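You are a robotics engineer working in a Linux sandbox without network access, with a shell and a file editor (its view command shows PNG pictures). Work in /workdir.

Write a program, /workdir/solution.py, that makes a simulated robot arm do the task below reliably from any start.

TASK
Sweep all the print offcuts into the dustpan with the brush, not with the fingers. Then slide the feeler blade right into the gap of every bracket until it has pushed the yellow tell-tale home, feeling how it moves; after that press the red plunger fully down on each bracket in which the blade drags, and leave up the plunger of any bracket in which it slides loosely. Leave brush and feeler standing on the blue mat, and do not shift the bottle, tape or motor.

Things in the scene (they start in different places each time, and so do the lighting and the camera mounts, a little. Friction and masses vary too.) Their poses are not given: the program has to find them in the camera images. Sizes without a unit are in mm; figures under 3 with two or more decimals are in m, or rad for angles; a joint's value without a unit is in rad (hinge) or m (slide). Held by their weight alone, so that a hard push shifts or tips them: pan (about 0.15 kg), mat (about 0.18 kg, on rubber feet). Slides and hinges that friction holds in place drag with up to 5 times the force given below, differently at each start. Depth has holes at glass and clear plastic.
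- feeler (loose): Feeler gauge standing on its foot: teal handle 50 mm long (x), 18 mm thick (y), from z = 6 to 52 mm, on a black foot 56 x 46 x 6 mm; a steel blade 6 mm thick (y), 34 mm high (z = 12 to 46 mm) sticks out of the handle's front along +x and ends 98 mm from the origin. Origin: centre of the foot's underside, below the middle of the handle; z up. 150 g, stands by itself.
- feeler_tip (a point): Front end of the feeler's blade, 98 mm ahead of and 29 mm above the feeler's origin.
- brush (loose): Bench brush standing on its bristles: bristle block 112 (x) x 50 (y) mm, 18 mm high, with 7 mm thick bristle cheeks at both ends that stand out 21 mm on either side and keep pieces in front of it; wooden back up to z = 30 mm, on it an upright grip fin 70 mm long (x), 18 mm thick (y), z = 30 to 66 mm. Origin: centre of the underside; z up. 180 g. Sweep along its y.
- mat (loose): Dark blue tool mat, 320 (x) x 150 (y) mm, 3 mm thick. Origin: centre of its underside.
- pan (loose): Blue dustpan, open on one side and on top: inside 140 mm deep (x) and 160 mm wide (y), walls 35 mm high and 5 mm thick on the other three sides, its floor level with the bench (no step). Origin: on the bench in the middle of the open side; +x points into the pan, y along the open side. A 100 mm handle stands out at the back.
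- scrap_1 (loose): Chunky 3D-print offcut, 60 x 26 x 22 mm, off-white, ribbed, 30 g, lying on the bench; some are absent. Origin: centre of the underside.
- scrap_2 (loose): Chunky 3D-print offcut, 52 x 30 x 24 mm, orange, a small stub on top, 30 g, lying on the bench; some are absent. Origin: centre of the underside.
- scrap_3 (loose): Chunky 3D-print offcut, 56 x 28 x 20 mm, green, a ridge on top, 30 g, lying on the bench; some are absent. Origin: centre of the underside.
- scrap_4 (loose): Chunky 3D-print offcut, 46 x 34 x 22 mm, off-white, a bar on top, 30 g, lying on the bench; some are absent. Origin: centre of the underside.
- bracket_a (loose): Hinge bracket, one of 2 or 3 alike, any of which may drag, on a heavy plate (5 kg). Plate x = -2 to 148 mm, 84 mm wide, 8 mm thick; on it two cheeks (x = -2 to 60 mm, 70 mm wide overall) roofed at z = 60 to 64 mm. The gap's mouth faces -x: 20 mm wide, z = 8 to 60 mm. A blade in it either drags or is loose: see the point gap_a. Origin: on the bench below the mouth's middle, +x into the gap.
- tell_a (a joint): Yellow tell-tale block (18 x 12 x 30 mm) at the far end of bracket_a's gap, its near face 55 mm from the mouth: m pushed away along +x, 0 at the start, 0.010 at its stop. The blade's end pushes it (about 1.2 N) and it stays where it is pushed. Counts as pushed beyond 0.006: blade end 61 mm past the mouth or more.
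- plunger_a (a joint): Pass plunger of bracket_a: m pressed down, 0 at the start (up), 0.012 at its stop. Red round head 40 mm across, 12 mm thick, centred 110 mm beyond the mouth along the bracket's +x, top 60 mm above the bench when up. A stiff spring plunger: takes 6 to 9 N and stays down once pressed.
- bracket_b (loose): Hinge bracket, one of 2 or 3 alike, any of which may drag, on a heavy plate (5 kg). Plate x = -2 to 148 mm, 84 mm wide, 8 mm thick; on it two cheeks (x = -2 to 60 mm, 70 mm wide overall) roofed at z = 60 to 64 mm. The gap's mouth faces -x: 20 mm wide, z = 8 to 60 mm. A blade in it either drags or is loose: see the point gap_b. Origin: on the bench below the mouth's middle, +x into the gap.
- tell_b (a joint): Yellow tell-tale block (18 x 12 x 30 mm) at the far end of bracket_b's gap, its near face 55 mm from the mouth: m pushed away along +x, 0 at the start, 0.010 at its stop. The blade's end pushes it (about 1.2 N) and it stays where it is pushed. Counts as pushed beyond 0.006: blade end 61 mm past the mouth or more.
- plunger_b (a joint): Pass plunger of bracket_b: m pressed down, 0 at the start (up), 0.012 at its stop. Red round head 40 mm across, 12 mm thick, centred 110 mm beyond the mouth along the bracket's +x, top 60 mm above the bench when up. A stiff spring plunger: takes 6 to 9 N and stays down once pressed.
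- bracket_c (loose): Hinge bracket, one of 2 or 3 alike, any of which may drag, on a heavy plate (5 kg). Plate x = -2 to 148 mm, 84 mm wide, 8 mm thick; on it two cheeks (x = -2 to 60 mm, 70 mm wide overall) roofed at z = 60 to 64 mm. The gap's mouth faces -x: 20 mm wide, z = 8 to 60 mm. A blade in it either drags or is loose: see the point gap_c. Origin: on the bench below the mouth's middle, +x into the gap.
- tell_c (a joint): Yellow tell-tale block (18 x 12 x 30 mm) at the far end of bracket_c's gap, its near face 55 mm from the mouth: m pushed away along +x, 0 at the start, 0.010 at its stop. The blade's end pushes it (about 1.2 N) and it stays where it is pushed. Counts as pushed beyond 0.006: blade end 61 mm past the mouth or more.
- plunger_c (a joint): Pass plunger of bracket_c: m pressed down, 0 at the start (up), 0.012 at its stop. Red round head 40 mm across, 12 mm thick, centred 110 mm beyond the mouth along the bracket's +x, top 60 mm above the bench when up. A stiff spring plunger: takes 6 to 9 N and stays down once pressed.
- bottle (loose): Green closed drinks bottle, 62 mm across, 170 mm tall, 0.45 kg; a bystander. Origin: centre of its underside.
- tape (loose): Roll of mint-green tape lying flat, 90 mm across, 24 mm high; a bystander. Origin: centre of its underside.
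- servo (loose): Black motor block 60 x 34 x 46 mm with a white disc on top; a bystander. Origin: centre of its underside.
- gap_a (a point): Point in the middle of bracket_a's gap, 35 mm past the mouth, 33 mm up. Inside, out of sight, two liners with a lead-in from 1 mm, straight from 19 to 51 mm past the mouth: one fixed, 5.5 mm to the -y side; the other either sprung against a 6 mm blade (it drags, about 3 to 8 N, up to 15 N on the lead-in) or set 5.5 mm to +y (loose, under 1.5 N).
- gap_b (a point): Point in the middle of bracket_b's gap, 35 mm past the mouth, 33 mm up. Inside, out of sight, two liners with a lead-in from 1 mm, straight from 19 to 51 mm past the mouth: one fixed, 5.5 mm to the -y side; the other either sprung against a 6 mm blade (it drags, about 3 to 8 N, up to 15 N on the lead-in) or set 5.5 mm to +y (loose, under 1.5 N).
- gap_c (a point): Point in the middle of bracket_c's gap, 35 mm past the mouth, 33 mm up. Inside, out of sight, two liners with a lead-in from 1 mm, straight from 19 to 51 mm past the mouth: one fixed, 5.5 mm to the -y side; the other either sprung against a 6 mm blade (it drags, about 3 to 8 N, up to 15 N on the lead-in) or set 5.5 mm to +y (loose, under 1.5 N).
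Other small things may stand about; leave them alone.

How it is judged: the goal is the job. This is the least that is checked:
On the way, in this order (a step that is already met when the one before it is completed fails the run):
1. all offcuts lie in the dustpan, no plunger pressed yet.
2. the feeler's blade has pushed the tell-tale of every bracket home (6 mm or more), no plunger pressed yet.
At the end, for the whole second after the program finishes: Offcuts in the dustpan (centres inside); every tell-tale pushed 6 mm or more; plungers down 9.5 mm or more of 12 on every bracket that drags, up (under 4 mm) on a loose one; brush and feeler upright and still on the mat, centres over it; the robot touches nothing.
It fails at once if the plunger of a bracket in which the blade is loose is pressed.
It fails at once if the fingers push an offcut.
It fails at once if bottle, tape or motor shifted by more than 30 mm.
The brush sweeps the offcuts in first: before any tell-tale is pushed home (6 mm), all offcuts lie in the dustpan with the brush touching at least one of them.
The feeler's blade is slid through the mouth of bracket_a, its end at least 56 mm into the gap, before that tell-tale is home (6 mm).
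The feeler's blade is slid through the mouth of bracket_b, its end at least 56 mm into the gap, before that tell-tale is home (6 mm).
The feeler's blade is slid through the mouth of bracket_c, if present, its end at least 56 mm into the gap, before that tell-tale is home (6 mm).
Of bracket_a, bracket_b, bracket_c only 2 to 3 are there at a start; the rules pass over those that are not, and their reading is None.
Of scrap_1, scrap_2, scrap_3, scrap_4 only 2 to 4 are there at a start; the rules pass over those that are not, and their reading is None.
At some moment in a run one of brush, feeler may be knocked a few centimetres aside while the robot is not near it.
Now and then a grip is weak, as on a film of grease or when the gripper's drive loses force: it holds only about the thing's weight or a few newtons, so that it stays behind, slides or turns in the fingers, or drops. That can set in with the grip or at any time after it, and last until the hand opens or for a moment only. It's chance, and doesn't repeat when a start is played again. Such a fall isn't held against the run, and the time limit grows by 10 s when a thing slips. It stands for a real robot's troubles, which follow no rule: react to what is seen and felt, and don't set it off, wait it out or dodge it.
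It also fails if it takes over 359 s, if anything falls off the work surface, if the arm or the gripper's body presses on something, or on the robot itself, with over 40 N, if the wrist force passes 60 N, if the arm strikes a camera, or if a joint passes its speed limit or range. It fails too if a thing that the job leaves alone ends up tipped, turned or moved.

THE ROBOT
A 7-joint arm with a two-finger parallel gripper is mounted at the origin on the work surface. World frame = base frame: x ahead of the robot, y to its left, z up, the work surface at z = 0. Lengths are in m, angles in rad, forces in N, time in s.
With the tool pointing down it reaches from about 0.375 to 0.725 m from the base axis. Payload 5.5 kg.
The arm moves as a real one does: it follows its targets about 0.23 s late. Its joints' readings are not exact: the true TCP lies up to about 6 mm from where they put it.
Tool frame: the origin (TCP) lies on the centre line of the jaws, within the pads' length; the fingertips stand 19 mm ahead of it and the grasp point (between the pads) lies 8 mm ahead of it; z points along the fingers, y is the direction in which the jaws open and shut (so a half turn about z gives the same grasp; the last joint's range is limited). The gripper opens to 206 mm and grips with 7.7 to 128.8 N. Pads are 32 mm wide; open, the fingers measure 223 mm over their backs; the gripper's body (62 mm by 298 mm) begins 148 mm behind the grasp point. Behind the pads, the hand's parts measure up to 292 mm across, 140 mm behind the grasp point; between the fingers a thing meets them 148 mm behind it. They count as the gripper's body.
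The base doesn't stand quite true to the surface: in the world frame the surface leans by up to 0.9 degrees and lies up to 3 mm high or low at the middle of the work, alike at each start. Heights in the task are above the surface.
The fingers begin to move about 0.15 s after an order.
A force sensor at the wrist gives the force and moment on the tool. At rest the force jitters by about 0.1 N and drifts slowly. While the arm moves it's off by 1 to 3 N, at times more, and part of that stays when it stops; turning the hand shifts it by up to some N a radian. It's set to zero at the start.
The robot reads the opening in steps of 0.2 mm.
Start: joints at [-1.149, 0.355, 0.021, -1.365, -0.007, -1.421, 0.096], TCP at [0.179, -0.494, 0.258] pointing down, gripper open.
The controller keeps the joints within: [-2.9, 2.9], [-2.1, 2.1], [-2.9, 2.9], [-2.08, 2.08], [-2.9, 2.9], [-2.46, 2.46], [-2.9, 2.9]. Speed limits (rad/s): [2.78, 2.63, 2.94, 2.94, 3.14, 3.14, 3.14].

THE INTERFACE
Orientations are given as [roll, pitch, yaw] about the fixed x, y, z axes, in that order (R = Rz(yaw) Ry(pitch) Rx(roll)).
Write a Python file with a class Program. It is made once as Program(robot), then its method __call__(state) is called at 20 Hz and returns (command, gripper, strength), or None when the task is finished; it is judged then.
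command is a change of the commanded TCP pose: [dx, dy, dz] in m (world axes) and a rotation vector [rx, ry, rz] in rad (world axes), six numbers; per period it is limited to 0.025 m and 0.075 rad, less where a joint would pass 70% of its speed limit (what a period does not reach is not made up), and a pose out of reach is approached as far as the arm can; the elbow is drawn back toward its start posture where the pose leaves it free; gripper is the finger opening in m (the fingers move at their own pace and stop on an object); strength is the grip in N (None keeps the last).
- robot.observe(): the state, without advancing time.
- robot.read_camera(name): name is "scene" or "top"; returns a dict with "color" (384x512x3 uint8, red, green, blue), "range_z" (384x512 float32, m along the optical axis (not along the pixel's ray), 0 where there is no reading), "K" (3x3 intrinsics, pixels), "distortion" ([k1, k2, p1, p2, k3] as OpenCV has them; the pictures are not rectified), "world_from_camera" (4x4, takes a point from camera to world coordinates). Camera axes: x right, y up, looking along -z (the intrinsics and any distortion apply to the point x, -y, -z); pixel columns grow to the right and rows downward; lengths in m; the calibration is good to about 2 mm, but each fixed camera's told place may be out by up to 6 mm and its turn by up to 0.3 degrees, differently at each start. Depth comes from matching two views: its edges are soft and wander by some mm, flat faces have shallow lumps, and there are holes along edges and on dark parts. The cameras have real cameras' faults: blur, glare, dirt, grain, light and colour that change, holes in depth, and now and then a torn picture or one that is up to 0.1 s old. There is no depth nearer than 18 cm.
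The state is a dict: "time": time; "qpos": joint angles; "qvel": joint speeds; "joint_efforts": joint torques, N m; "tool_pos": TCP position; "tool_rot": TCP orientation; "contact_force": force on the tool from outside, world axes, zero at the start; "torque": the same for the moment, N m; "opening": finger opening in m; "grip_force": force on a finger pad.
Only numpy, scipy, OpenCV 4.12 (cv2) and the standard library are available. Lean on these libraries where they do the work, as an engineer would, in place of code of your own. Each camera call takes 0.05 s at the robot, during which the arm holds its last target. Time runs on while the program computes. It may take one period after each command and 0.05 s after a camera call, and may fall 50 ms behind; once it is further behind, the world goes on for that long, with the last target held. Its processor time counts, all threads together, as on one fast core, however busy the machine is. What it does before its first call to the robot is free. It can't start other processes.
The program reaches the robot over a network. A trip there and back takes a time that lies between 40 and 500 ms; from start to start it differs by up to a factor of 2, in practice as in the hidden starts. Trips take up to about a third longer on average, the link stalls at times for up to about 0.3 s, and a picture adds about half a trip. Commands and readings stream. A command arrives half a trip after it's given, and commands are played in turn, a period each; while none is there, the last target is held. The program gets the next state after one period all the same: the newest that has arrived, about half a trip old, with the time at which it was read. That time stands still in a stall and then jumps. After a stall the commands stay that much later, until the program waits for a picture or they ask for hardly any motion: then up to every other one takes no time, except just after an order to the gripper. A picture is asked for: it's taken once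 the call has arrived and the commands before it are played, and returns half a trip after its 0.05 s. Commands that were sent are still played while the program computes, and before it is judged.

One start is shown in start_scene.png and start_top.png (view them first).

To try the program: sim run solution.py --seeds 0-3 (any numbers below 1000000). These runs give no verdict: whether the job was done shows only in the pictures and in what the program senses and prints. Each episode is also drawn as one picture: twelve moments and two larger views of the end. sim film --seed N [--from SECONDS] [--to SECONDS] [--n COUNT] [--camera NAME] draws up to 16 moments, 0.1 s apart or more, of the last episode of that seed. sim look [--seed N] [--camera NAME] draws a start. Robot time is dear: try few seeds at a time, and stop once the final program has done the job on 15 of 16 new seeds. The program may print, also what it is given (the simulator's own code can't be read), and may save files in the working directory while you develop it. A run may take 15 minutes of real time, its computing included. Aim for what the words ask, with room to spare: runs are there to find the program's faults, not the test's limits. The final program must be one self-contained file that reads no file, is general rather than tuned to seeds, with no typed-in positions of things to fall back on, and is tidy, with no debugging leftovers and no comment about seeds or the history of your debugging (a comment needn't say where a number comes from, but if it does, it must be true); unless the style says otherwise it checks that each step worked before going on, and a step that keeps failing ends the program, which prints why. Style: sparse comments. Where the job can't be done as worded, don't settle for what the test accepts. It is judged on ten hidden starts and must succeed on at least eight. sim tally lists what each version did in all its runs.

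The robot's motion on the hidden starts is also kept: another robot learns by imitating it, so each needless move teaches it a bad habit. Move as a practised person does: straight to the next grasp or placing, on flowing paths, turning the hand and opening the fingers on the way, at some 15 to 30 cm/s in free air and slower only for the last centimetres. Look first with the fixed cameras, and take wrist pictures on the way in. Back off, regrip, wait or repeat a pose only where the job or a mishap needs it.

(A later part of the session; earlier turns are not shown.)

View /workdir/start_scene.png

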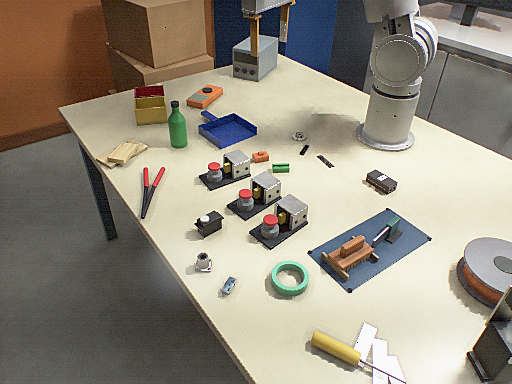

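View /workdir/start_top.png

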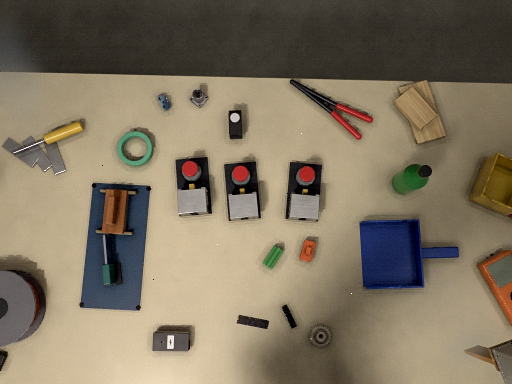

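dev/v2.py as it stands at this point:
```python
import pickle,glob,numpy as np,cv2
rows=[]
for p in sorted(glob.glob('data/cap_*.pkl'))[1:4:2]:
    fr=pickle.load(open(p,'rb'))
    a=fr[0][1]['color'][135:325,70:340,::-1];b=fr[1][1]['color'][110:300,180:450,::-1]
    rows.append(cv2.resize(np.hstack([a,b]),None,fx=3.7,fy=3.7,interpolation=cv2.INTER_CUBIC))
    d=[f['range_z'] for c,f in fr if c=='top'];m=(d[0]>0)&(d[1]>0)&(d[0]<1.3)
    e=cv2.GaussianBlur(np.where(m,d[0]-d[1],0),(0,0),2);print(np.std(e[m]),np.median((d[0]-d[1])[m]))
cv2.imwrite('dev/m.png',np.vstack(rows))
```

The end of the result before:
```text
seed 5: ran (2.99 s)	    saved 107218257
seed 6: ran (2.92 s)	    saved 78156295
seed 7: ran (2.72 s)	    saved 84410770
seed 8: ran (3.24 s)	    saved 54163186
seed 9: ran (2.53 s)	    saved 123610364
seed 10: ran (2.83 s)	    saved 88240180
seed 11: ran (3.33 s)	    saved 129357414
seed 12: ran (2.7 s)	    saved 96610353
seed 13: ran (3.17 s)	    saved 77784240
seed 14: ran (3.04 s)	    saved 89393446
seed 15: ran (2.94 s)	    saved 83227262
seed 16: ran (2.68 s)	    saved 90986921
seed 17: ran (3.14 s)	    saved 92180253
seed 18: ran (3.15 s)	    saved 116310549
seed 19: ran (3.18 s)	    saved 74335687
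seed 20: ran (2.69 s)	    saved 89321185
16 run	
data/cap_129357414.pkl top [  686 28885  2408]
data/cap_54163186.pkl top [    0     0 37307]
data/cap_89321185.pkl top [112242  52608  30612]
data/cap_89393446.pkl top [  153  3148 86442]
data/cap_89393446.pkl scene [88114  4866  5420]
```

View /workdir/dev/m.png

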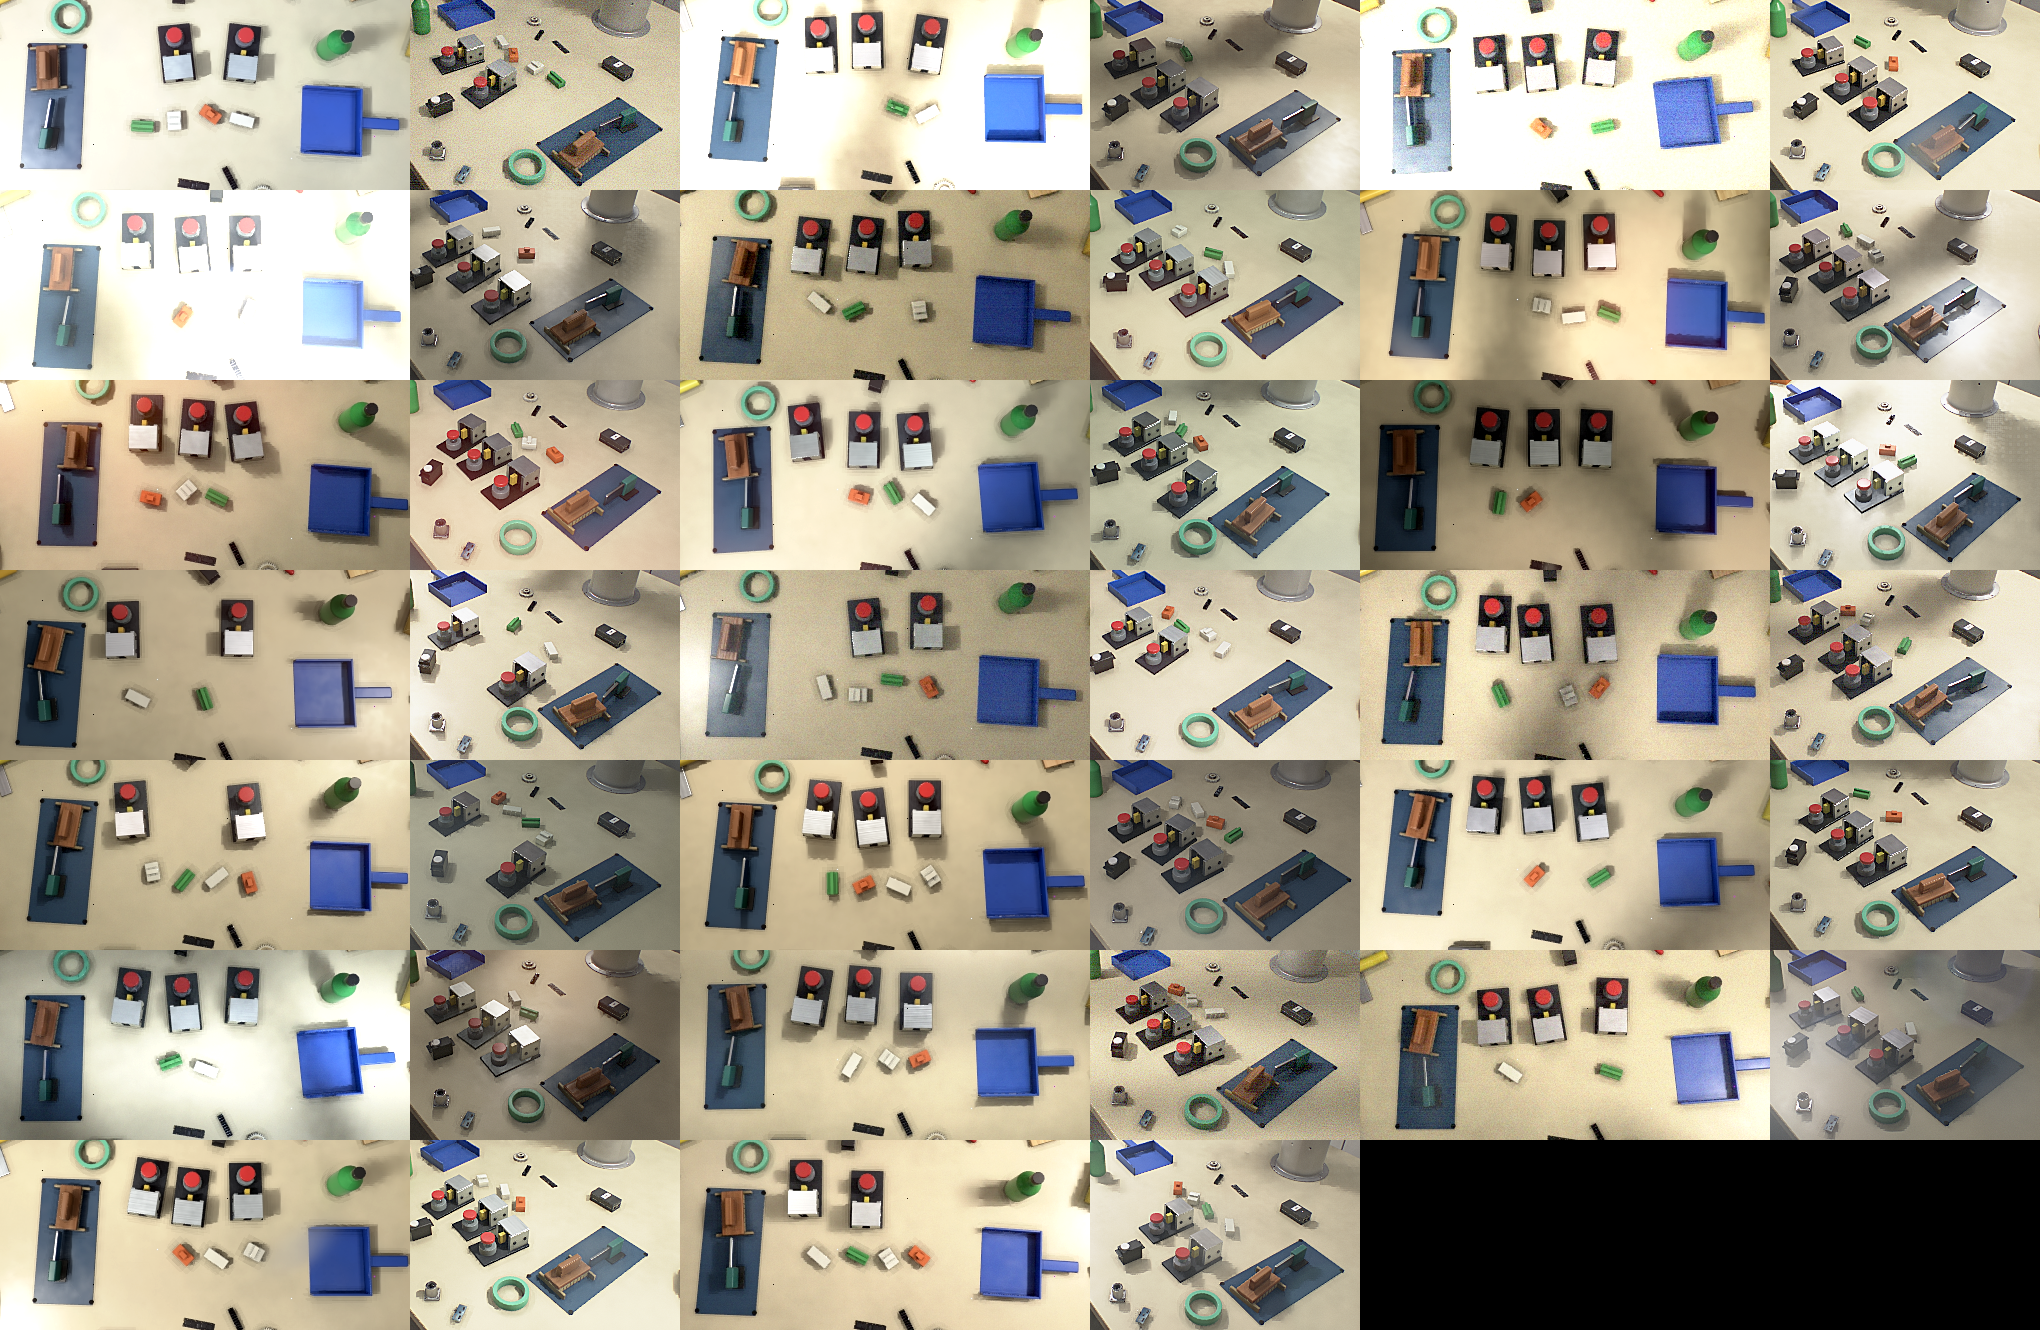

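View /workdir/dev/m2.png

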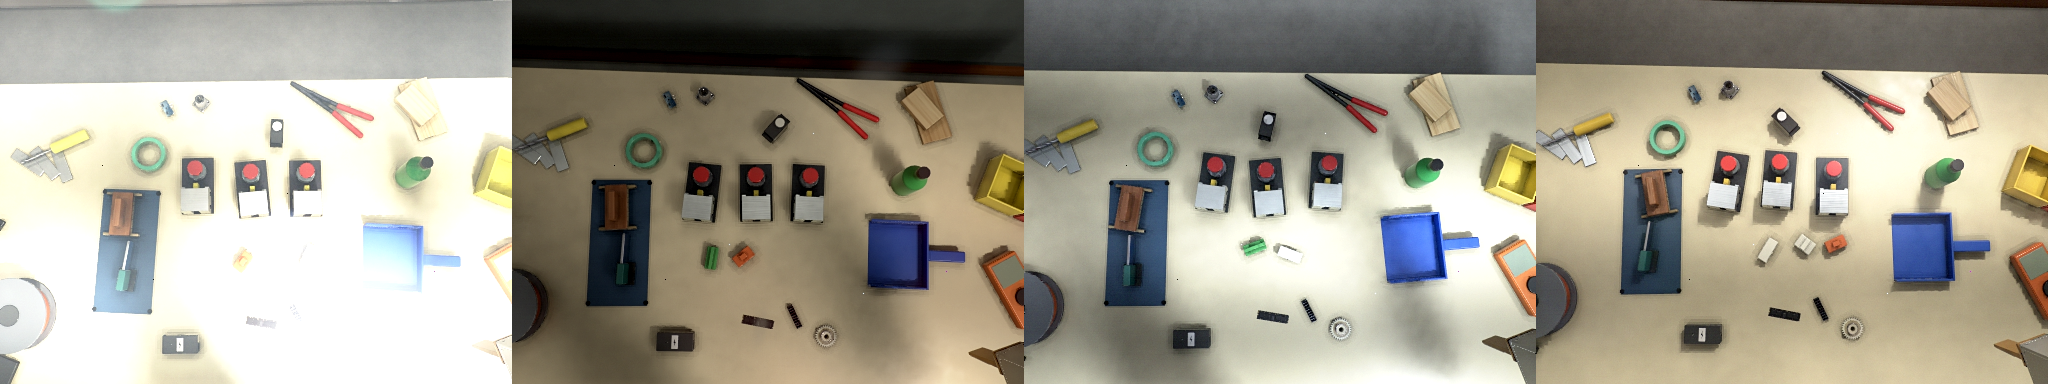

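```bash
cd /workdir; cat > dev/p1_vision.py <<'E'
"""Sweep the offcuts into the dustpan, gauge each bracket, press the plungers of those that drag.

Poses are in the bench frame (z = height above the bench): [x, y, z, yaw] for things and the hand.
"""
import itertools

import cv2
import numpy as np
from scipy import ndimage
from scipy.spatial.transform import Rotation

cv2.setNumThreads(1)

MM = 0.001
DT = 0.05
REACH = (0.375, 0.725)
MAT_TOP = 3 * MM


class Failure(Exception):
    """The job cannot go on."""


def wrap(angle, period=2 * np.pi):
    return (angle + period / 2) % period - period / 2


def spin(yaw):
    c, s = np.cos(yaw), np.sin(yaw)
    return np.array([[c, -s, 0], [s, c, 0], [0, 0, 1]])


def offset(pose, x=0.0, y=0.0, z=0.0, yaw=0.0):
    """The pose moved along its own axes."""
    return pose + np.append(spin(pose[3]) @ (x, y, z), yaw)


def local(pose, points):
    """Points in the frame of the pose."""
    return (np.asarray(points)[..., :3] - pose[:3]) @ spin(pose[3])


def at_height(pose, z):
    return np.array([pose[0], pose[1], z, pose[3]])


# ---------------------------------------------------------------- vision

class Shape:
    """A thing made of boxes (x0, x1, y0, y1, z0, z1 in mm), sampled for matching with pictures."""

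    def __init__(self, boxes, step=8, disc=None):
        boxes = np.array(boxes, float).reshape(-1, 3, 2)
        self.low, self.high = boxes[..., 0] * MM, boxes[..., 1] * MM
        tops, air, rims, tangents = [], [], [], []
        for box in boxes:
            ticks = [a + (b - a) * (np.arange(n) + 0.5) / n
                     for (a, b), n in zip(box, np.ceil(np.ptp(box, axis=1) / step).astype(int))]
            top = box[2, 1]
            tops += itertools.product(ticks[0], ticks[1], [top])
            if top > 18:
                air += itertools.product(ticks[0], box[1] + (-9, 9), [top - 4])
                air += itertools.product(box[0] + (-9, 9), ticks[1], [top - 4])
            for axis in range(3):
                spans = [ticks[k] if k == axis else box[k] + (-0.05, 0.05) for k in range(3)]
                points = list(itertools.product(*spans))
                rims += points
                tangents += [np.eye(3)[axis]] * len(points)
        if disc:
            x, radius, z = disc
            for a in np.linspace(0, 2 * np.pi, 24, endpoint=False):
                rims.append((x + radius * np.cos(a), radius * np.sin(a), z))
                tangents.append((-np.sin(a), np.cos(a), 0))
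                tops.append((x + radius * np.cos(a) / 2, radius * np.sin(a) / 2, z))
        tops, air = np.array(tops) * MM, np.reshape(air, (-1, 3)) * MM
        self.tops = tops[~self.hidden(tops + (0, 0, MM), np.array([0, 0, 9.0]))]
        self.air = air[~self.holds(air, 6 * MM)]
        self.rims, self.tangents = np.array(rims) * MM, np.array(tangents)

    def holds(self, points, margin):
        p = points[..., None, :]
        return ((p > self.low - margin) & (p < self.high + margin)).all(-1).any(-1)

    def hidden(self, points, eye):
        ray = (eye - points + 1e-9)[:, None]
        a, b = (self.low - points[:, None]) / ray, (self.high - points[:, None]) / ray
        return (np.maximum(a, b).min(-1) > np.maximum(np.minimum(a, b).max(-1), 0)).any(-1)


BRUSH = Shape([(-56, 56, -25, 25, 0, 30), (-35, 35, -9, 9, 30, 66),
               (-56, -49, -46, 46, 0, 18), (49, 56, -46, 46, 0, 18)], step=7)
FEELER = Shape([(-28, 28, -23, 23, 0, 6), (-25, 25, -9, 9, 6, 52), (25, 98, -3, 3, 12, 46)], step=6)
BRACKET = Shape([(-2, 148, -42, 42, 0, 8), (-2, 60, -35, 35, 8, 64)], step=10, disc=(110, 20, 60))
PAN = Shape([(0, 145, -85, -80, 0, 35), (0, 145, 80, 85, 0, 35), (140, 145, -80, 80, 0, 35),
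             (0, 140, -80, 80, 0, 0.5)], step=12)
MAT = Shape([(-160, 160, -75, 75, 0, 3)], step=14)
OFFCUT_SIZES = {"orange": (52, 30, 24), "green": (56, 28, 20),
                "long": (60, 26, 22), "wide": (46, 34, 22)}
OFFCUTS = {name: Shape([(-a / 2, a / 2, -b / 2, b / 2, 0, h)], step=6)
           for name, (a, b, h) in OFFCUT_SIZES.items()}


def carry_points(poses, points, shift=True):
    """Coordinates (each poses x points) of a thing's points at several poses."""
    poses, points = np.float32(poses), np.float32(points)
    c, s = np.cos(poses[:, 3:]), np.sin(poses[:, 3:])
    x, y, z = points.T
    turned = np.stack([c * x - s * y, s * x + c * y, np.broadcast_to(z, (len(poses), len(z)))])
    return turned + poses.T[:3, :, None] if shift else turned


class View:
    """One or more pictures from a camera, with the camera's pose in the bench frame."""

    def __init__(self, frames, pose):
        self.K = np.array(frames[0]["K"], float)
        colors = np.float32([f["color"] for f in frames])
        depths = np.float32([f["range_z"] for f in frames])
        self.color = colors.mean(0)
        self.depth = depths.sum(0) / np.maximum((depths > 0).sum(0), 1).astype(np.float32)
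        distortion = np.array(frames[0]["distortion"], float)
        if distortion.any():
            maps = cv2.initUndistortRectifyMap(self.K, distortion, None, self.K,
                                               self.depth.shape[::-1], cv2.CV_32FC1)
            self.color = cv2.remap(self.color, *maps, cv2.INTER_LINEAR)
            self.depth = cv2.remap(self.depth, *maps, cv2.INTER_NEAREST)
        soft = cv2.GaussianBlur(np.sqrt(self.color + 8), (0, 0), 0.7)
        gx, gy = (cv2.Sobel(soft, cv2.CV_32F, *d, scale=1 / 8) for d in ((1, 0), (0, 1)))
        self.slopes = cv2.merge([cv2.transform(g, np.ones((1, 3))) for g in (gx * gx, gx * gy, gy * gy)])
        self.mount(pose)

    def mount(self, pose):
        self.pose, self.eye = pose, pose[:3, 3]
        self.lens = np.float32(self.K @ np.diag([1, -1, -1]) @ np.linalg.inv(pose)[:3])
        v, u = np.indices(self.depth.shape, np.float32)
        pixels = cv2.merge([u * self.depth, v * self.depth, self.depth])
        self.points = cv2.transform(pixels, np.c_[np.linalg.inv(self.lens[:, :3]), self.eye])
        self.points[self.depth == 0] = np.nan

    def project(self, xyz):
        u, v, d = np.tensordot(self.lens[:, :3], np.float32(xyz), 1)
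        d = d + self.lens[2, 3]
        return (u + self.lens[0, 3]) / d, (v + self.lens[1, 3]) / d, d

    def sample(self, image, xyz):
        u, v, _ = self.project(xyz)
        return cv2.remap(image, u, v, cv2.INTER_LINEAR)

    def depth_score(self, shape, poses):
        """Near 1 where the thing's top faces are seen with free air around them."""
        u, v, d = self.project(carry_points(poses, np.r_[shape.tops, shape.air]))
        seen = cv2.remap(self.depth, u, v, cv2.INTER_NEAREST)
        beyond, n = seen - d, len(shape.tops)
        agree = 1 / (1 + np.square(beyond / np.float32(8 * MM)))
        score = (agree[:, :n] - 0.5 * (1 - agree[:, :n]) * (beyond[:, :n] > 0)).mean(1)
        if len(shape.air):
            score -= 0.6 * (np.maximum(agree[:, n:], 0.5 * (beyond[:, n:] < 0)) * (seen[:, n:] > 0)).mean(1)
        return score

    def edge_scorer(self, shape, pose):
        """A function that rates poses close to this one by the picture's edges along the outline."""
        shown = ~shape.hidden(shape.rims, local(pose, self.eye))
        rims, tangents = shape.rims[shown], shape.tangents[shown]
        u0, v0, _ = self.project(carry_points([pose], rims))
        u1, v1, _ = self.project(carry_points([pose], rims + tangents * MM))
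        length = np.hypot(u1 - u0, v1 - v0)[0] + 1e-6
        tx, ty, weight = (u1 - u0) / length, (v1 - v0) / length, length / length.sum()

        def score(poses):
            xx, xy, yy = np.moveaxis(self.sample(self.slopes, carry_points(poses, rims)), -1, 0)
            along = np.maximum(xx * tx * tx + 2 * xy * tx * ty + yy * ty * ty, 0)
            edge = np.maximum(np.sqrt(np.maximum(xx + yy - along, 0)) - np.sqrt(along), 0)
            return edge / (edge + 1.5) @ weight
        return score


def climb(score, pose, span, turn):
    """Coarse-to-fine grid search in x, y and yaw."""
    for cells, scale in ((3, 1.0), (2, 0.25), (1, 0.08), (1, 0.04)):
        ticks = np.linspace(-scale, scale, 2 * cells + 1)
        poses = pose + np.array(list(itertools.product(ticks * span, ticks * span, [0], ticks * turn)))
        scores = score(poses)
        pose = poses[scores.argmax()]
    return pose, float(scores.max())


def refine(shape, pose, views, span=8 * MM, turn=0.12, depth_weight=0.25):
    scorers = [view.edge_scorer(shape, pose) for view in views]

    def score(poses):
        return np.mean([edges(poses) + depth_weight * view.depth_score(shape, poses)
                        for edges, view in zip(scorers, views)], axis=0)
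    return climb(score, pose, span, turn)


def search(shape, views, allowed, anchor, z=0.0, period=2 * np.pi, grid=7 * MM):
    """Poses that lay the shape's anchor point on a seen surface, with their depth scores, best first."""
    points = views[0].points
    points = points[abs(points[..., 2] - z - anchor[2]) < 9 * MM]
    spots = np.unique(np.round(points[allowed(points), :2] / grid), axis=0) * grid
    if not len(spots):
        return np.zeros((0, 4)), np.zeros(0)
    yaws = np.arange(0, period - 0.01, np.pi / 15)
    poses = np.concatenate([np.c_[spots - (spin(yaw) @ anchor)[:2], np.tile((z, yaw), (len(spots), 1))]
                            for yaw in yaws])
    scores = np.concatenate([np.mean([view.depth_score(shape, part) for view in views], axis=0)
                             for part in np.array_split(poses, 1 + len(poses) // 500)])
    order = np.argsort(-scores)
    return poses[order], scores[order]


def in_workspace(points):
    radius = np.hypot(points[..., 0], points[..., 1])
    return (radius > REACH[0] - 0.03) & (radius < REACH[1] + 0.05) & (points[..., 0] > abs(points[..., 1]) / 2)


def bench_plane(view):
    """Coefficients of z = a x + b y + c."""
    points = view.points[::3, ::3]
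    points = np.float64(points[in_workspace(points) & (abs(points[..., 2]) < 0.03)])
    if len(points) < 300:
        raise Failure("the bench is not seen")
    rows = np.c_[points[:, :2], np.ones(len(points))]
    keep = np.ones(len(points), bool)
    for band in (8, 5, 4, 4):
        plane = np.linalg.lstsq(rows[keep], points[keep, 2], rcond=None)[0]
        keep = abs(rows @ plane - points[:, 2]) < band * MM
    return plane


def plane_normal(plane):
    normal = np.array([-plane[0], -plane[1], 1])
    return normal / np.linalg.norm(normal)


def find_brackets(views):
    def roof_sized(points):
        return in_workspace(points)
    poses, scores = search(BRACKET, views, roof_sized, np.array([110, 0, 60]) * MM, grid=12 * MM)
    found = []
    while len(found) < 3 and len(poses) and scores[0] > 0.3:
        found.append(refine(BRACKET, refine(BRACKET, poses[0], views, 12 * MM, 0.15, 1.0)[0], views, 5 * MM, 0.06)[0])
        rest = np.hypot(*(poses[:, :2] - found[-1][:2]).T) > 0.07
        poses, scores = poses[rest], scores[rest]
    return found
E
cat > dev/t1.py <<'E'
import sys,pickle,glob,time
exec(open('dev/p1_vision.py').read())
np.set_printoptions(precision=4,suppress=True,linewidth=200)
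ims=[]
for p in sorted(glob.glob('data/cap_*.pkl')):
    fr=pickle.load(open(p,'rb'))
    t=time.process_time()
    vs=[View([f for c,f in fr if c==cam][:2],np.array(fr[i][1]['world_from_camera'])) for i,cam in enumerate(('top','scene'))]
    pl=[bench_plane(v) for v in vs]
    print(p,pl[0][:2],pl[1][:2],[round(q@[.55,0,1]*1000,1) for q in pl],time.process_time()-t)
    v=vs[0];H=v.points[...,2]-v.points[...,:2]@pl[0][:2]-pl[0][2]
    a=cv2.applyColorMap(np.clip((np.nan_to_num(H)+.01)/.08*255,0,255).astype(np.uint8),cv2.COLORMAP_TURBO);a[v.depth==0]=0
    c=cv2.GaussianBlur(v.color,(0,0),1);b=np.median(c[(abs(H)<.004)],0);c=c/b
    bl=(c[...,2]-c[...,0])/(c[...,2]+c[...,0])
    b=cv2.applyColorMap(np.clip((bl+.1)/.6*255,0,255).astype(np.uint8),cv2.COLORMAP_TURBO)
    ims.append(np.hstack([a[140:320,70:480],b[140:320,70:480]]))
ims.append(ims[0]*0)
cv2.imwrite('dev/m.png',np.vstack([np.hstack(ims[i*3:i*3+3]) for i in range(7)]))
E
python3 dev/t1.py
```

View /workdir/dev/m.png

```text
data/cap_107218257.pkl [-0.005   0.0103] [-0.0059  0.0069] [np.float64(0.2), np.float64(4.8)] 0.04018896400000005
data/cap_116310549.pkl [-0.0029  0.0133] [0.0011 0.0107] [np.float64(5.2), np.float64(-1.9)] 0.02990111900000003
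data/cap_123610364.pkl [-0.0025  0.0094] [-0.002  0.012] [np.float64(1.1), np.float64(0.3)] 0.022376527999999896
data/cap_129357414.pkl [-0.007   0.0097] [-0.0069  0.0074] [np.float64(1.3), np.float64(3.8)] 0.021433803999999945
data/cap_1799222649748.pkl [-0.0004  0.0113] [-0.0035  0.0134] [np.float64(0.2), np.float64(-1.6)] 0.021520840999999846
data/cap_1799222649881.pkl [-0.0056  0.0096] [-0.0055  0.0099] [np.float64(0.9), np.float64(7.0)] 0.021087646000000015
data/cap_1799222649990.pkl [-0.0055  0.0066] [-0.0018  0.0076] [np.float64(10.6), np.float64(4.9)] 0.020812048000000027
data/cap_1799222650603.pkl [-0.0048  0.0149] [-0.0004  0.0125] [np.float64(-1.5), np.float64(-2.3)] 0.02048272799999995
data/cap_54163186.pkl [-0.0046  0.0101] [-0.0009  0.0062] [np.float64(4.0), np.float64(1.2)] 0.025158911999999978
data/cap_74335687.pkl [-0.0047  0.0117] [-0.0069  0.0093] [np.float64(-2.0), np.float64(3.5)] 0.022641275000000016
data/cap_77784240.pkl [-0.0009  0.0099] [-0.0017  0.0092] [np.float64(4.8), np.float64(4.8)] 0.021735679999999924
data/cap_78156295.pkl [-0.0019  0.0054] [0.0009 0.0102] [np.float64(7.3), np.float64(7.3)] 0.020765805000000137
data/cap_83227262.pkl [-0.0076  0.0124] [-0.0025  0.0131] [np.float64(1.6), np.float64(-3.9)] 0.02110675800000017
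data/cap_84410770.pkl [-0.001   0.0096] [-0.008   0.0091] [np.float64(4.0), np.float64(7.9)] 0.021407643999999948
data/cap_88240180.pkl [-0.0045  0.0137] [0.0008 0.0116] [np.float64(-0.1), np.float64(3.0)] 0.021693112999999986
data/cap_89321185.pkl [-0.0061  0.0062] [0.0025 0.0085] [np.float64(0.6), np.float64(6.7)] 0.02079102899999996
data/cap_89393446.pkl [-0.0033  0.0092] [-0.      0.0136] [np.float64(5.6), np.float64(-1.1)] 0.020325024999999997
data/cap_90986921.pkl [-0.0044  0.0066] [-0.0041  0.0121] [np.float64(5.9), np.float64(-8.8)] 0.02109926800000017
data/cap_92180253.pkl [-0.0069  0.0129] [-0.0007  0.0071] [np.float64(3.1), np.float64(2.4)] 0.02153791100000002
data/cap_96610353.pkl [-0.003   0.0137] [0.0007 0.0069] [np.float64(3.7), np.float64(1.6)] 0.02078690300000008
```

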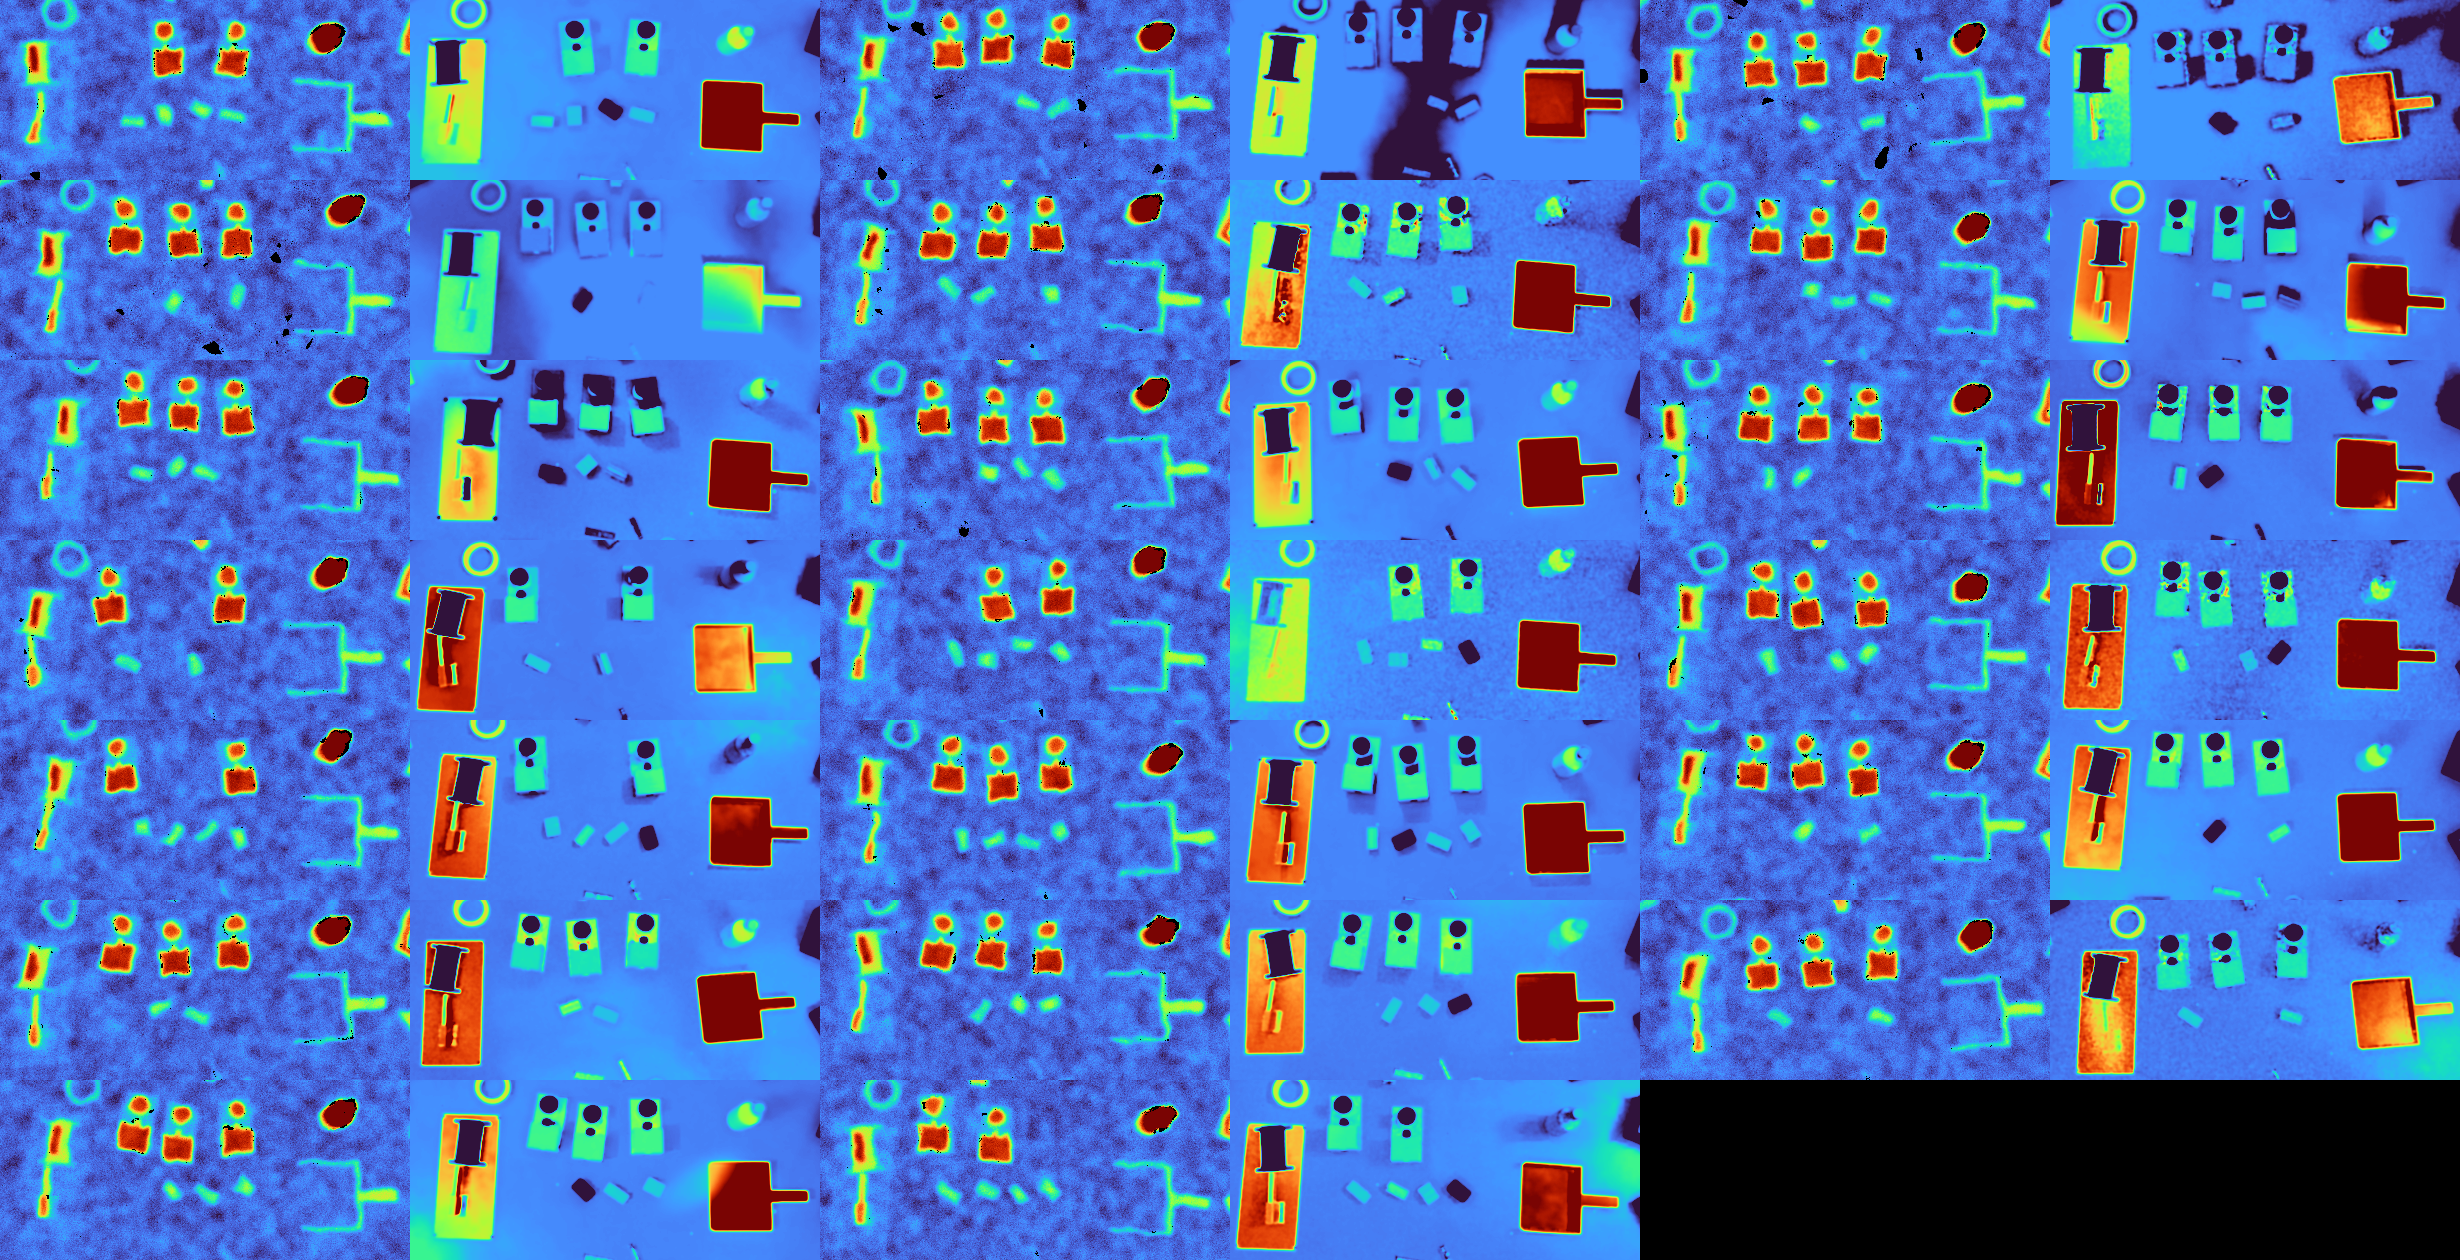

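```bash
cd /workdir; python3 - <<'E'
s=open('dev/p1_vision.py').read()
s=s[:s.index('def find_brackets')]
s+='''def find_brackets(view):
    poses, scores = search(BRACKET, [view], in_workspace, np.array([110, 0, 60]) * MM, grid=14 * MM)
    found = []
    while len(found) < 3 and len(poses) and scores[0] > 0.3:
        rough, _ = refine(BRACKET, poses[0], [view], 12 * MM, 0.15, depth_weight=1.0)
        pose, score = refine(BRACKET, rough, [view], 5 * MM, 0.06)
        if score > 0.25:
            found.append(pose)
        rest = np.hypot(*(poses[:, :2] - pose[:2]).T) > 0.07
        poses, scores = poses[rest], scores[rest]
    return found


def find_mat_and_pan(view):
    """Both are large, flat and bluer than the bench."""
    flat = (abs(view.points[..., 2]) < 12 * MM) & (np.hypot(*view.points[..., :2].T).T < REACH[1] + 0.15)
    color = cv2.GaussianBlur(view.color, (0, 0), 1) + 4
    color /= np.median(color[::4, ::4][flat[::4, ::4]], axis=0)
    blue = (color[..., 2] - color[..., 0]) / (color[..., 2] + color[..., 0])
    guesses = {MAT: [], PAN: []}
    for level in (0.05, 0.1, 0.18, 0.3):
        mask = cv2.morphologyEx(np.uint8(flat & (blue > level)), cv2.MORPH_CLOSE, np.ones((3, 3)))
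        count, labels, stats, _ = cv2.connectedComponentsWithStats(
            cv2.morphologyEx(mask, cv2.MORPH_OPEN, np.ones((5, 5))))
        for label in 1 + np.flatnonzero(stats[1:, cv2.CC_STAT_AREA] > 1200):
            (x, y), sides, angle = cv2.minAreaRect(view.points[(labels == label) & flat][:, :2] / MM)
            middle = np.array([x * MM, y * MM, 0, np.radians(angle + 90 * (sides[1] > sides[0]))])
            if 280 < max(sides) < 360 and 120 < min(sides) < 190:
                guesses[MAT].append(at_height(middle, 0))
            elif max(sides) < 190 and min(sides) > 110:
                guesses[PAN] += [offset(offset(middle, yaw=k * np.pi / 2), x=-0.068) for k in range(4)]
    found = []
    for name, shape in (("mat", MAT), ("dustpan", PAN)):
        if not guesses[shape]:
            raise Failure(f"the {name} is not seen")
        poses = np.array(guesses[shape])
        best = poses[np.argsort(-view.depth_score(shape, poses))[:3]]
        found.append(max((refine(shape, pose, [view], 10 * MM, 0.08) for pose in best), key=lambda r: r[1])[0])
    return found


def find_tool(shape, views, near, radius, z):
    """Pose and match score of the brush or the feeler, standing within radius of a point."""
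    def allowed(points):
        return np.hypot(*(points[:, :2] - near[:2]).T) < radius

    anchor = np.array([0, 0, shape.high[:, 2].max() - 3 * MM])
    poses, _ = search(shape, views, allowed, anchor, z, np.pi if shape is BRUSH else 2 * np.pi)
    if not len(poses):
        return None, 0.0
    pose, _ = refine(shape, poses[0], views, 9 * MM, 0.16, depth_weight=0.6)
    return refine(shape, pose, views, 4 * MM, 0.07)


def find_offcuts(views, allowed):
    """Each offcut-sized thing on allowed ground, as a dict of name: pose."""
    view = views[0]
    height = cv2.GaussianBlur(np.nan_to_num(view.points[..., 2]), (0, 0), 1.0)
    tall = cv2.dilate(np.uint8(height > 40 * MM), np.ones((9, 9)))
    mask = (height > 11 * MM) & (tall == 0) & (view.depth > 0)
    mask[mask] = allowed(view.points[mask])
    mask = cv2.morphologyEx(np.uint8(mask), cv2.MORPH_OPEN, np.ones((4, 4)), anchor=(1, 1)) > 0
    points = view.points[mask]
    bench = np.median(view.color[::4, ::4][abs(height[::4, ::4]) < 3 * MM], axis=0)
    found, left = {}, dict(OFFCUTS)
    while left and len(points) > 45:
        rough = OFFCUTS["green"]
        spots = np.unique(np.round(points[:, :2] / (6 * MM)), axis=0) * 6 * MM
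        poses = np.array([(x, y, 0, yaw) for x, y in spots for yaw in np.arange(10) * np.pi / 10])
        scores = view.depth_score(rough, poses)
        guess = poses[scores.argmax()]
        if scores.max() < 0.25:
            break
        r, g, b = np.median(view.sample(view.color, carry_points([guess], rough.tops))[0], axis=0) / bench
        kinds = ["orange"] if r > 1.15 * g else ["green"] if g > 1.15 * r else ["long", "wide"]
        fits = {name: max((refine(left[name], offset(guess, yaw=turn), views, 7 * MM, 0.3, 0.4)
                           for turn in ((0, np.pi / 2) if name == "wide" else (0,))), key=lambda r: r[1])
                for name in [name for name in kinds if name in left] or left}
        name = max(fits, key=lambda name: fits[name][1])
        found[name] = fits[name][0]
        points = points[~left.pop(name).holds(local(found[name], points), 8 * MM)]
    return found


class Cameras:
    """The two fixed cameras, levelled on the bench and brought into agreement with each other."""

    def __init__(self, robot):
        self.robot = robot
        shots = [(name, robot.read_camera(name)) for name in ("top", "scene", "top")]
        self.views = []
        for name in ("top", "scene"):
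            frames = [frame for key, frame in shots if key == name]
            self.views.append(View(frames, np.array(frames[0]["world_from_camera"], float)))
        planes = [bench_plane(view) for view in self.views]
        plane, middle = np.mean(planes, axis=0), np.mean(REACH)
        level = np.clip(plane @ (middle, 0, 1), -3 * MM, 3 * MM)
        self.tilt = Rotation.align_vectors(plane_normal(plane), [0, 0, 1])[0]
        self.origin = np.array([middle, 0, level]) - self.tilt.apply([middle, 0, 0])
        for view, own in zip(self.views, planes):
            pose = np.eye(4)
            pose[:3, :3] = Rotation.align_vectors([0, 0, 1], plane_normal(own))[0].as_matrix() @ view.pose[:3, :3]
            pose[:2, 3] = self.tilt.inv().apply(view.eye - self.origin)[:2]
            pose[2, 3] = (view.eye - (0, 0, own[2])) @ plane_normal(own)
            view.mount(pose)

    def register(self, things):
        """Shift the side camera until it sees the (shape, pose) pairs where the top camera does."""
        scene = self.views[1]
        centre = np.append(np.mean([pose[:3] for _, pose in things], axis=0), 0)
        for span in (20 * MM, 4 * MM):
            scorers = [(scene.edge_scorer(shape, pose), pose, pose[:3] - centre[:3]) for shape, pose in things]

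            def score(moves):
                return np.sum([edges(np.c_[carry_points(moves, [arm])[..., 0].T + centre[:3], moves[:, 3] + pose[3]])
                               for edges, pose, arm in scorers], axis=0)
            best = np.zeros(4)
            if span > 10 * MM:
                ticks = np.arange(-span, span, 2.5 * MM)
                moves = np.array(list(itertools.product(ticks, ticks, [0], [0])))
                best = moves[score(moves).argmax()]
            best, _ = climb(score, best, 3 * MM, 0.012)
            pose = scene.pose.copy()
            pose[:3, :3] = spin(-best[3]) @ pose[:3, :3]
            pose[:3, 3] = spin(-best[3]) @ (scene.eye - centre[:3] - best[:3]) + centre[:3]
            scene.mount(pose)

    def look(self, name):
        return View([self.robot.read_camera(name)], self.views[name == "scene"].pose)
'''
open('dev/p1_vision.py','w').write(s)
E
cat > dev/draw.py <<'E'
def draw(view,things,crop,k=3):
    im=cv2.resize(np.uint8(view.color[...,::-1]),None,fx=k,fy=k,interpolation=cv2.INTER_CUBIC)
    for sh,p in things:
        if p is None: continue
        r=sh.rims[~sh.hidden(sh.rims,local(p,view.eye))]
        u,v,_=view.project(carry_points([p],r))
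        for a,b in zip(u[0],v[0]): cv2.circle(im,(int(round((a+.5)*k-.5)),int(round((b+.5)*k-.5))),1,(255,0,255),-1)
    return im[crop[0]*k:crop[1]*k,crop[2]*k:crop[3]*k]
class Fake:
    def __init__(s,fr): s.fr=list(fr)
    def read_camera(s,n):
        i=[c for c,f in s.fr].index(n);return s.fr.pop(i)[1]
E
cat > dev/t2.py <<'E'
import sys,pickle,glob,time
exec(open('dev/p1_vision.py').read());exec(open('dev/draw.py').read())
np.set_printoptions(precision=3,suppress=True,linewidth=200)
ims=[];lay=[]
for p in sorted(glob.glob('data/cap_*.pkl')):
    fr=pickle.load(open(p,'rb'))
    T=[time.process_time()];tick=lambda:T.append(time.process_time())
    C=Cameras(Fake(fr));top,sc=C.views;tick()
    br=find_brackets(top);tick()
    mat,pan=find_mat_and_pan(top);tick()
    e=sc.eye.copy()
    th=[(BRACKET,b) for b in br]+[(MAT,mat),(PAN,pan)]
    C.register(th);tick()
    B=find_tool(BRUSH,C.views,mat,.2,MAT_TOP);F=find_tool(FEELER,C.views,mat,.2,MAT_TOP);tick()
    def ok(q):
        l=local(pan,q);return in_workspace(q)&(abs(l[:,1])<.12)&(l[:,0]<0)&(l[:,0]>-.5)
    O=find_offcuts(C.views,ok);tick()
    s2=View([fr[5][1]],sc.pose)
    B2=find_tool(BRUSH,[s2],B[0],.08,MAT_TOP);F2=find_tool(FEELER,[s2],F[0],.08,MAT_TOP);tick()
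    d=lambda a,b:np.r_[(a[0]-b[0])[:2]*1000,np.degrees(wrap(a[0][3]-b[0][3],np.pi)),b[1]].round(2)
    print(p[9:],np.diff(T).round(2),len(br),'reg',((sc.eye-e)*1000).round(1),d(B,B2),d(F,F2),list(O))
    print('    ',[(((refine(s,q,[s2],.004,.05)[0]-q)[[0,1,3]])*[1e3,1e3,57]).round(1).tolist() for s,q in th],[round(refine(s,q,[top],.004,.05)[1],2) for s,q in th])
    lay.append(dict(br=br,mat=mat,pan=pan,brush=B[0],feeler=F[0],off=O))
    th+=[(BRUSH,B[0]),(FEELER,F[0])]+[(OFFCUTS[n],q) for n,q in O.items()]
    ims.append(np.hstack([draw(top,th,(140,320,70,440)),draw(sc,th,(110,290,190,440))]))
pickle.dump(lay,open('data/layouts.pkl','wb'))
for i in range(5): cv2.imwrite(f'dev/o{i}.png',np.vstack(ims[i*4:i*4+4]))
E
python3 dev/t2.py
```

View /workdir/dev/o0.png

```text
107218257.pkl [0.04 0.05 0.04 0.03 0.06 0.22 0.18] 2 reg [ 2.  -8.7  0. ] [ 0.89  1.15 -0.21  0.44] [-1.63  0.62 -1.53  0.31] ['orange', 'green', 'long', 'wide']
     [[1.8, -0.2, 0.5], [0.5, 1.7, -0.2], [-0.7, -1.2, -0.5], [-2.5, -0.8, -0.1]] [0.75, 0.71, 0.78, 0.67]
116310549.pkl [0.04 0.07 0.05 0.04 0.07 0.44 0.2 ] 3 reg [ 3.  -8.5  0. ] [ 0.6   0.93 -0.3   0.4 ] [-0.01 -0.91  0.95  0.47] ['long', 'wide', 'orange', 'green']
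     [[0.8, 1.2, -0.3], [2.0, 0.5, 0.4], [1.2, 0.5, 0.2], [-1.7, -0.2, -0.4], [-3.3, -5.5, 0.2]] [0.64, 0.66, 0.63, 0.78, 0.56]
Traceback (most recent call last):
  File "/workdir/dev/t2.py", line 25, in <module>
    ims.append(np.hstack([draw(top,th,(140,320,70,440)),draw(sc,th,(110,290,190,440))]))
                          ~~~~^^^^^^^^^^^^^^^^^^^^^^^^^
  File "<string>", line 7, in draw
ValueError: cannot convert float NaN to integer
```

```text
The path /workdir/dev/o0.png does not exist. Please provide a valid path.
```

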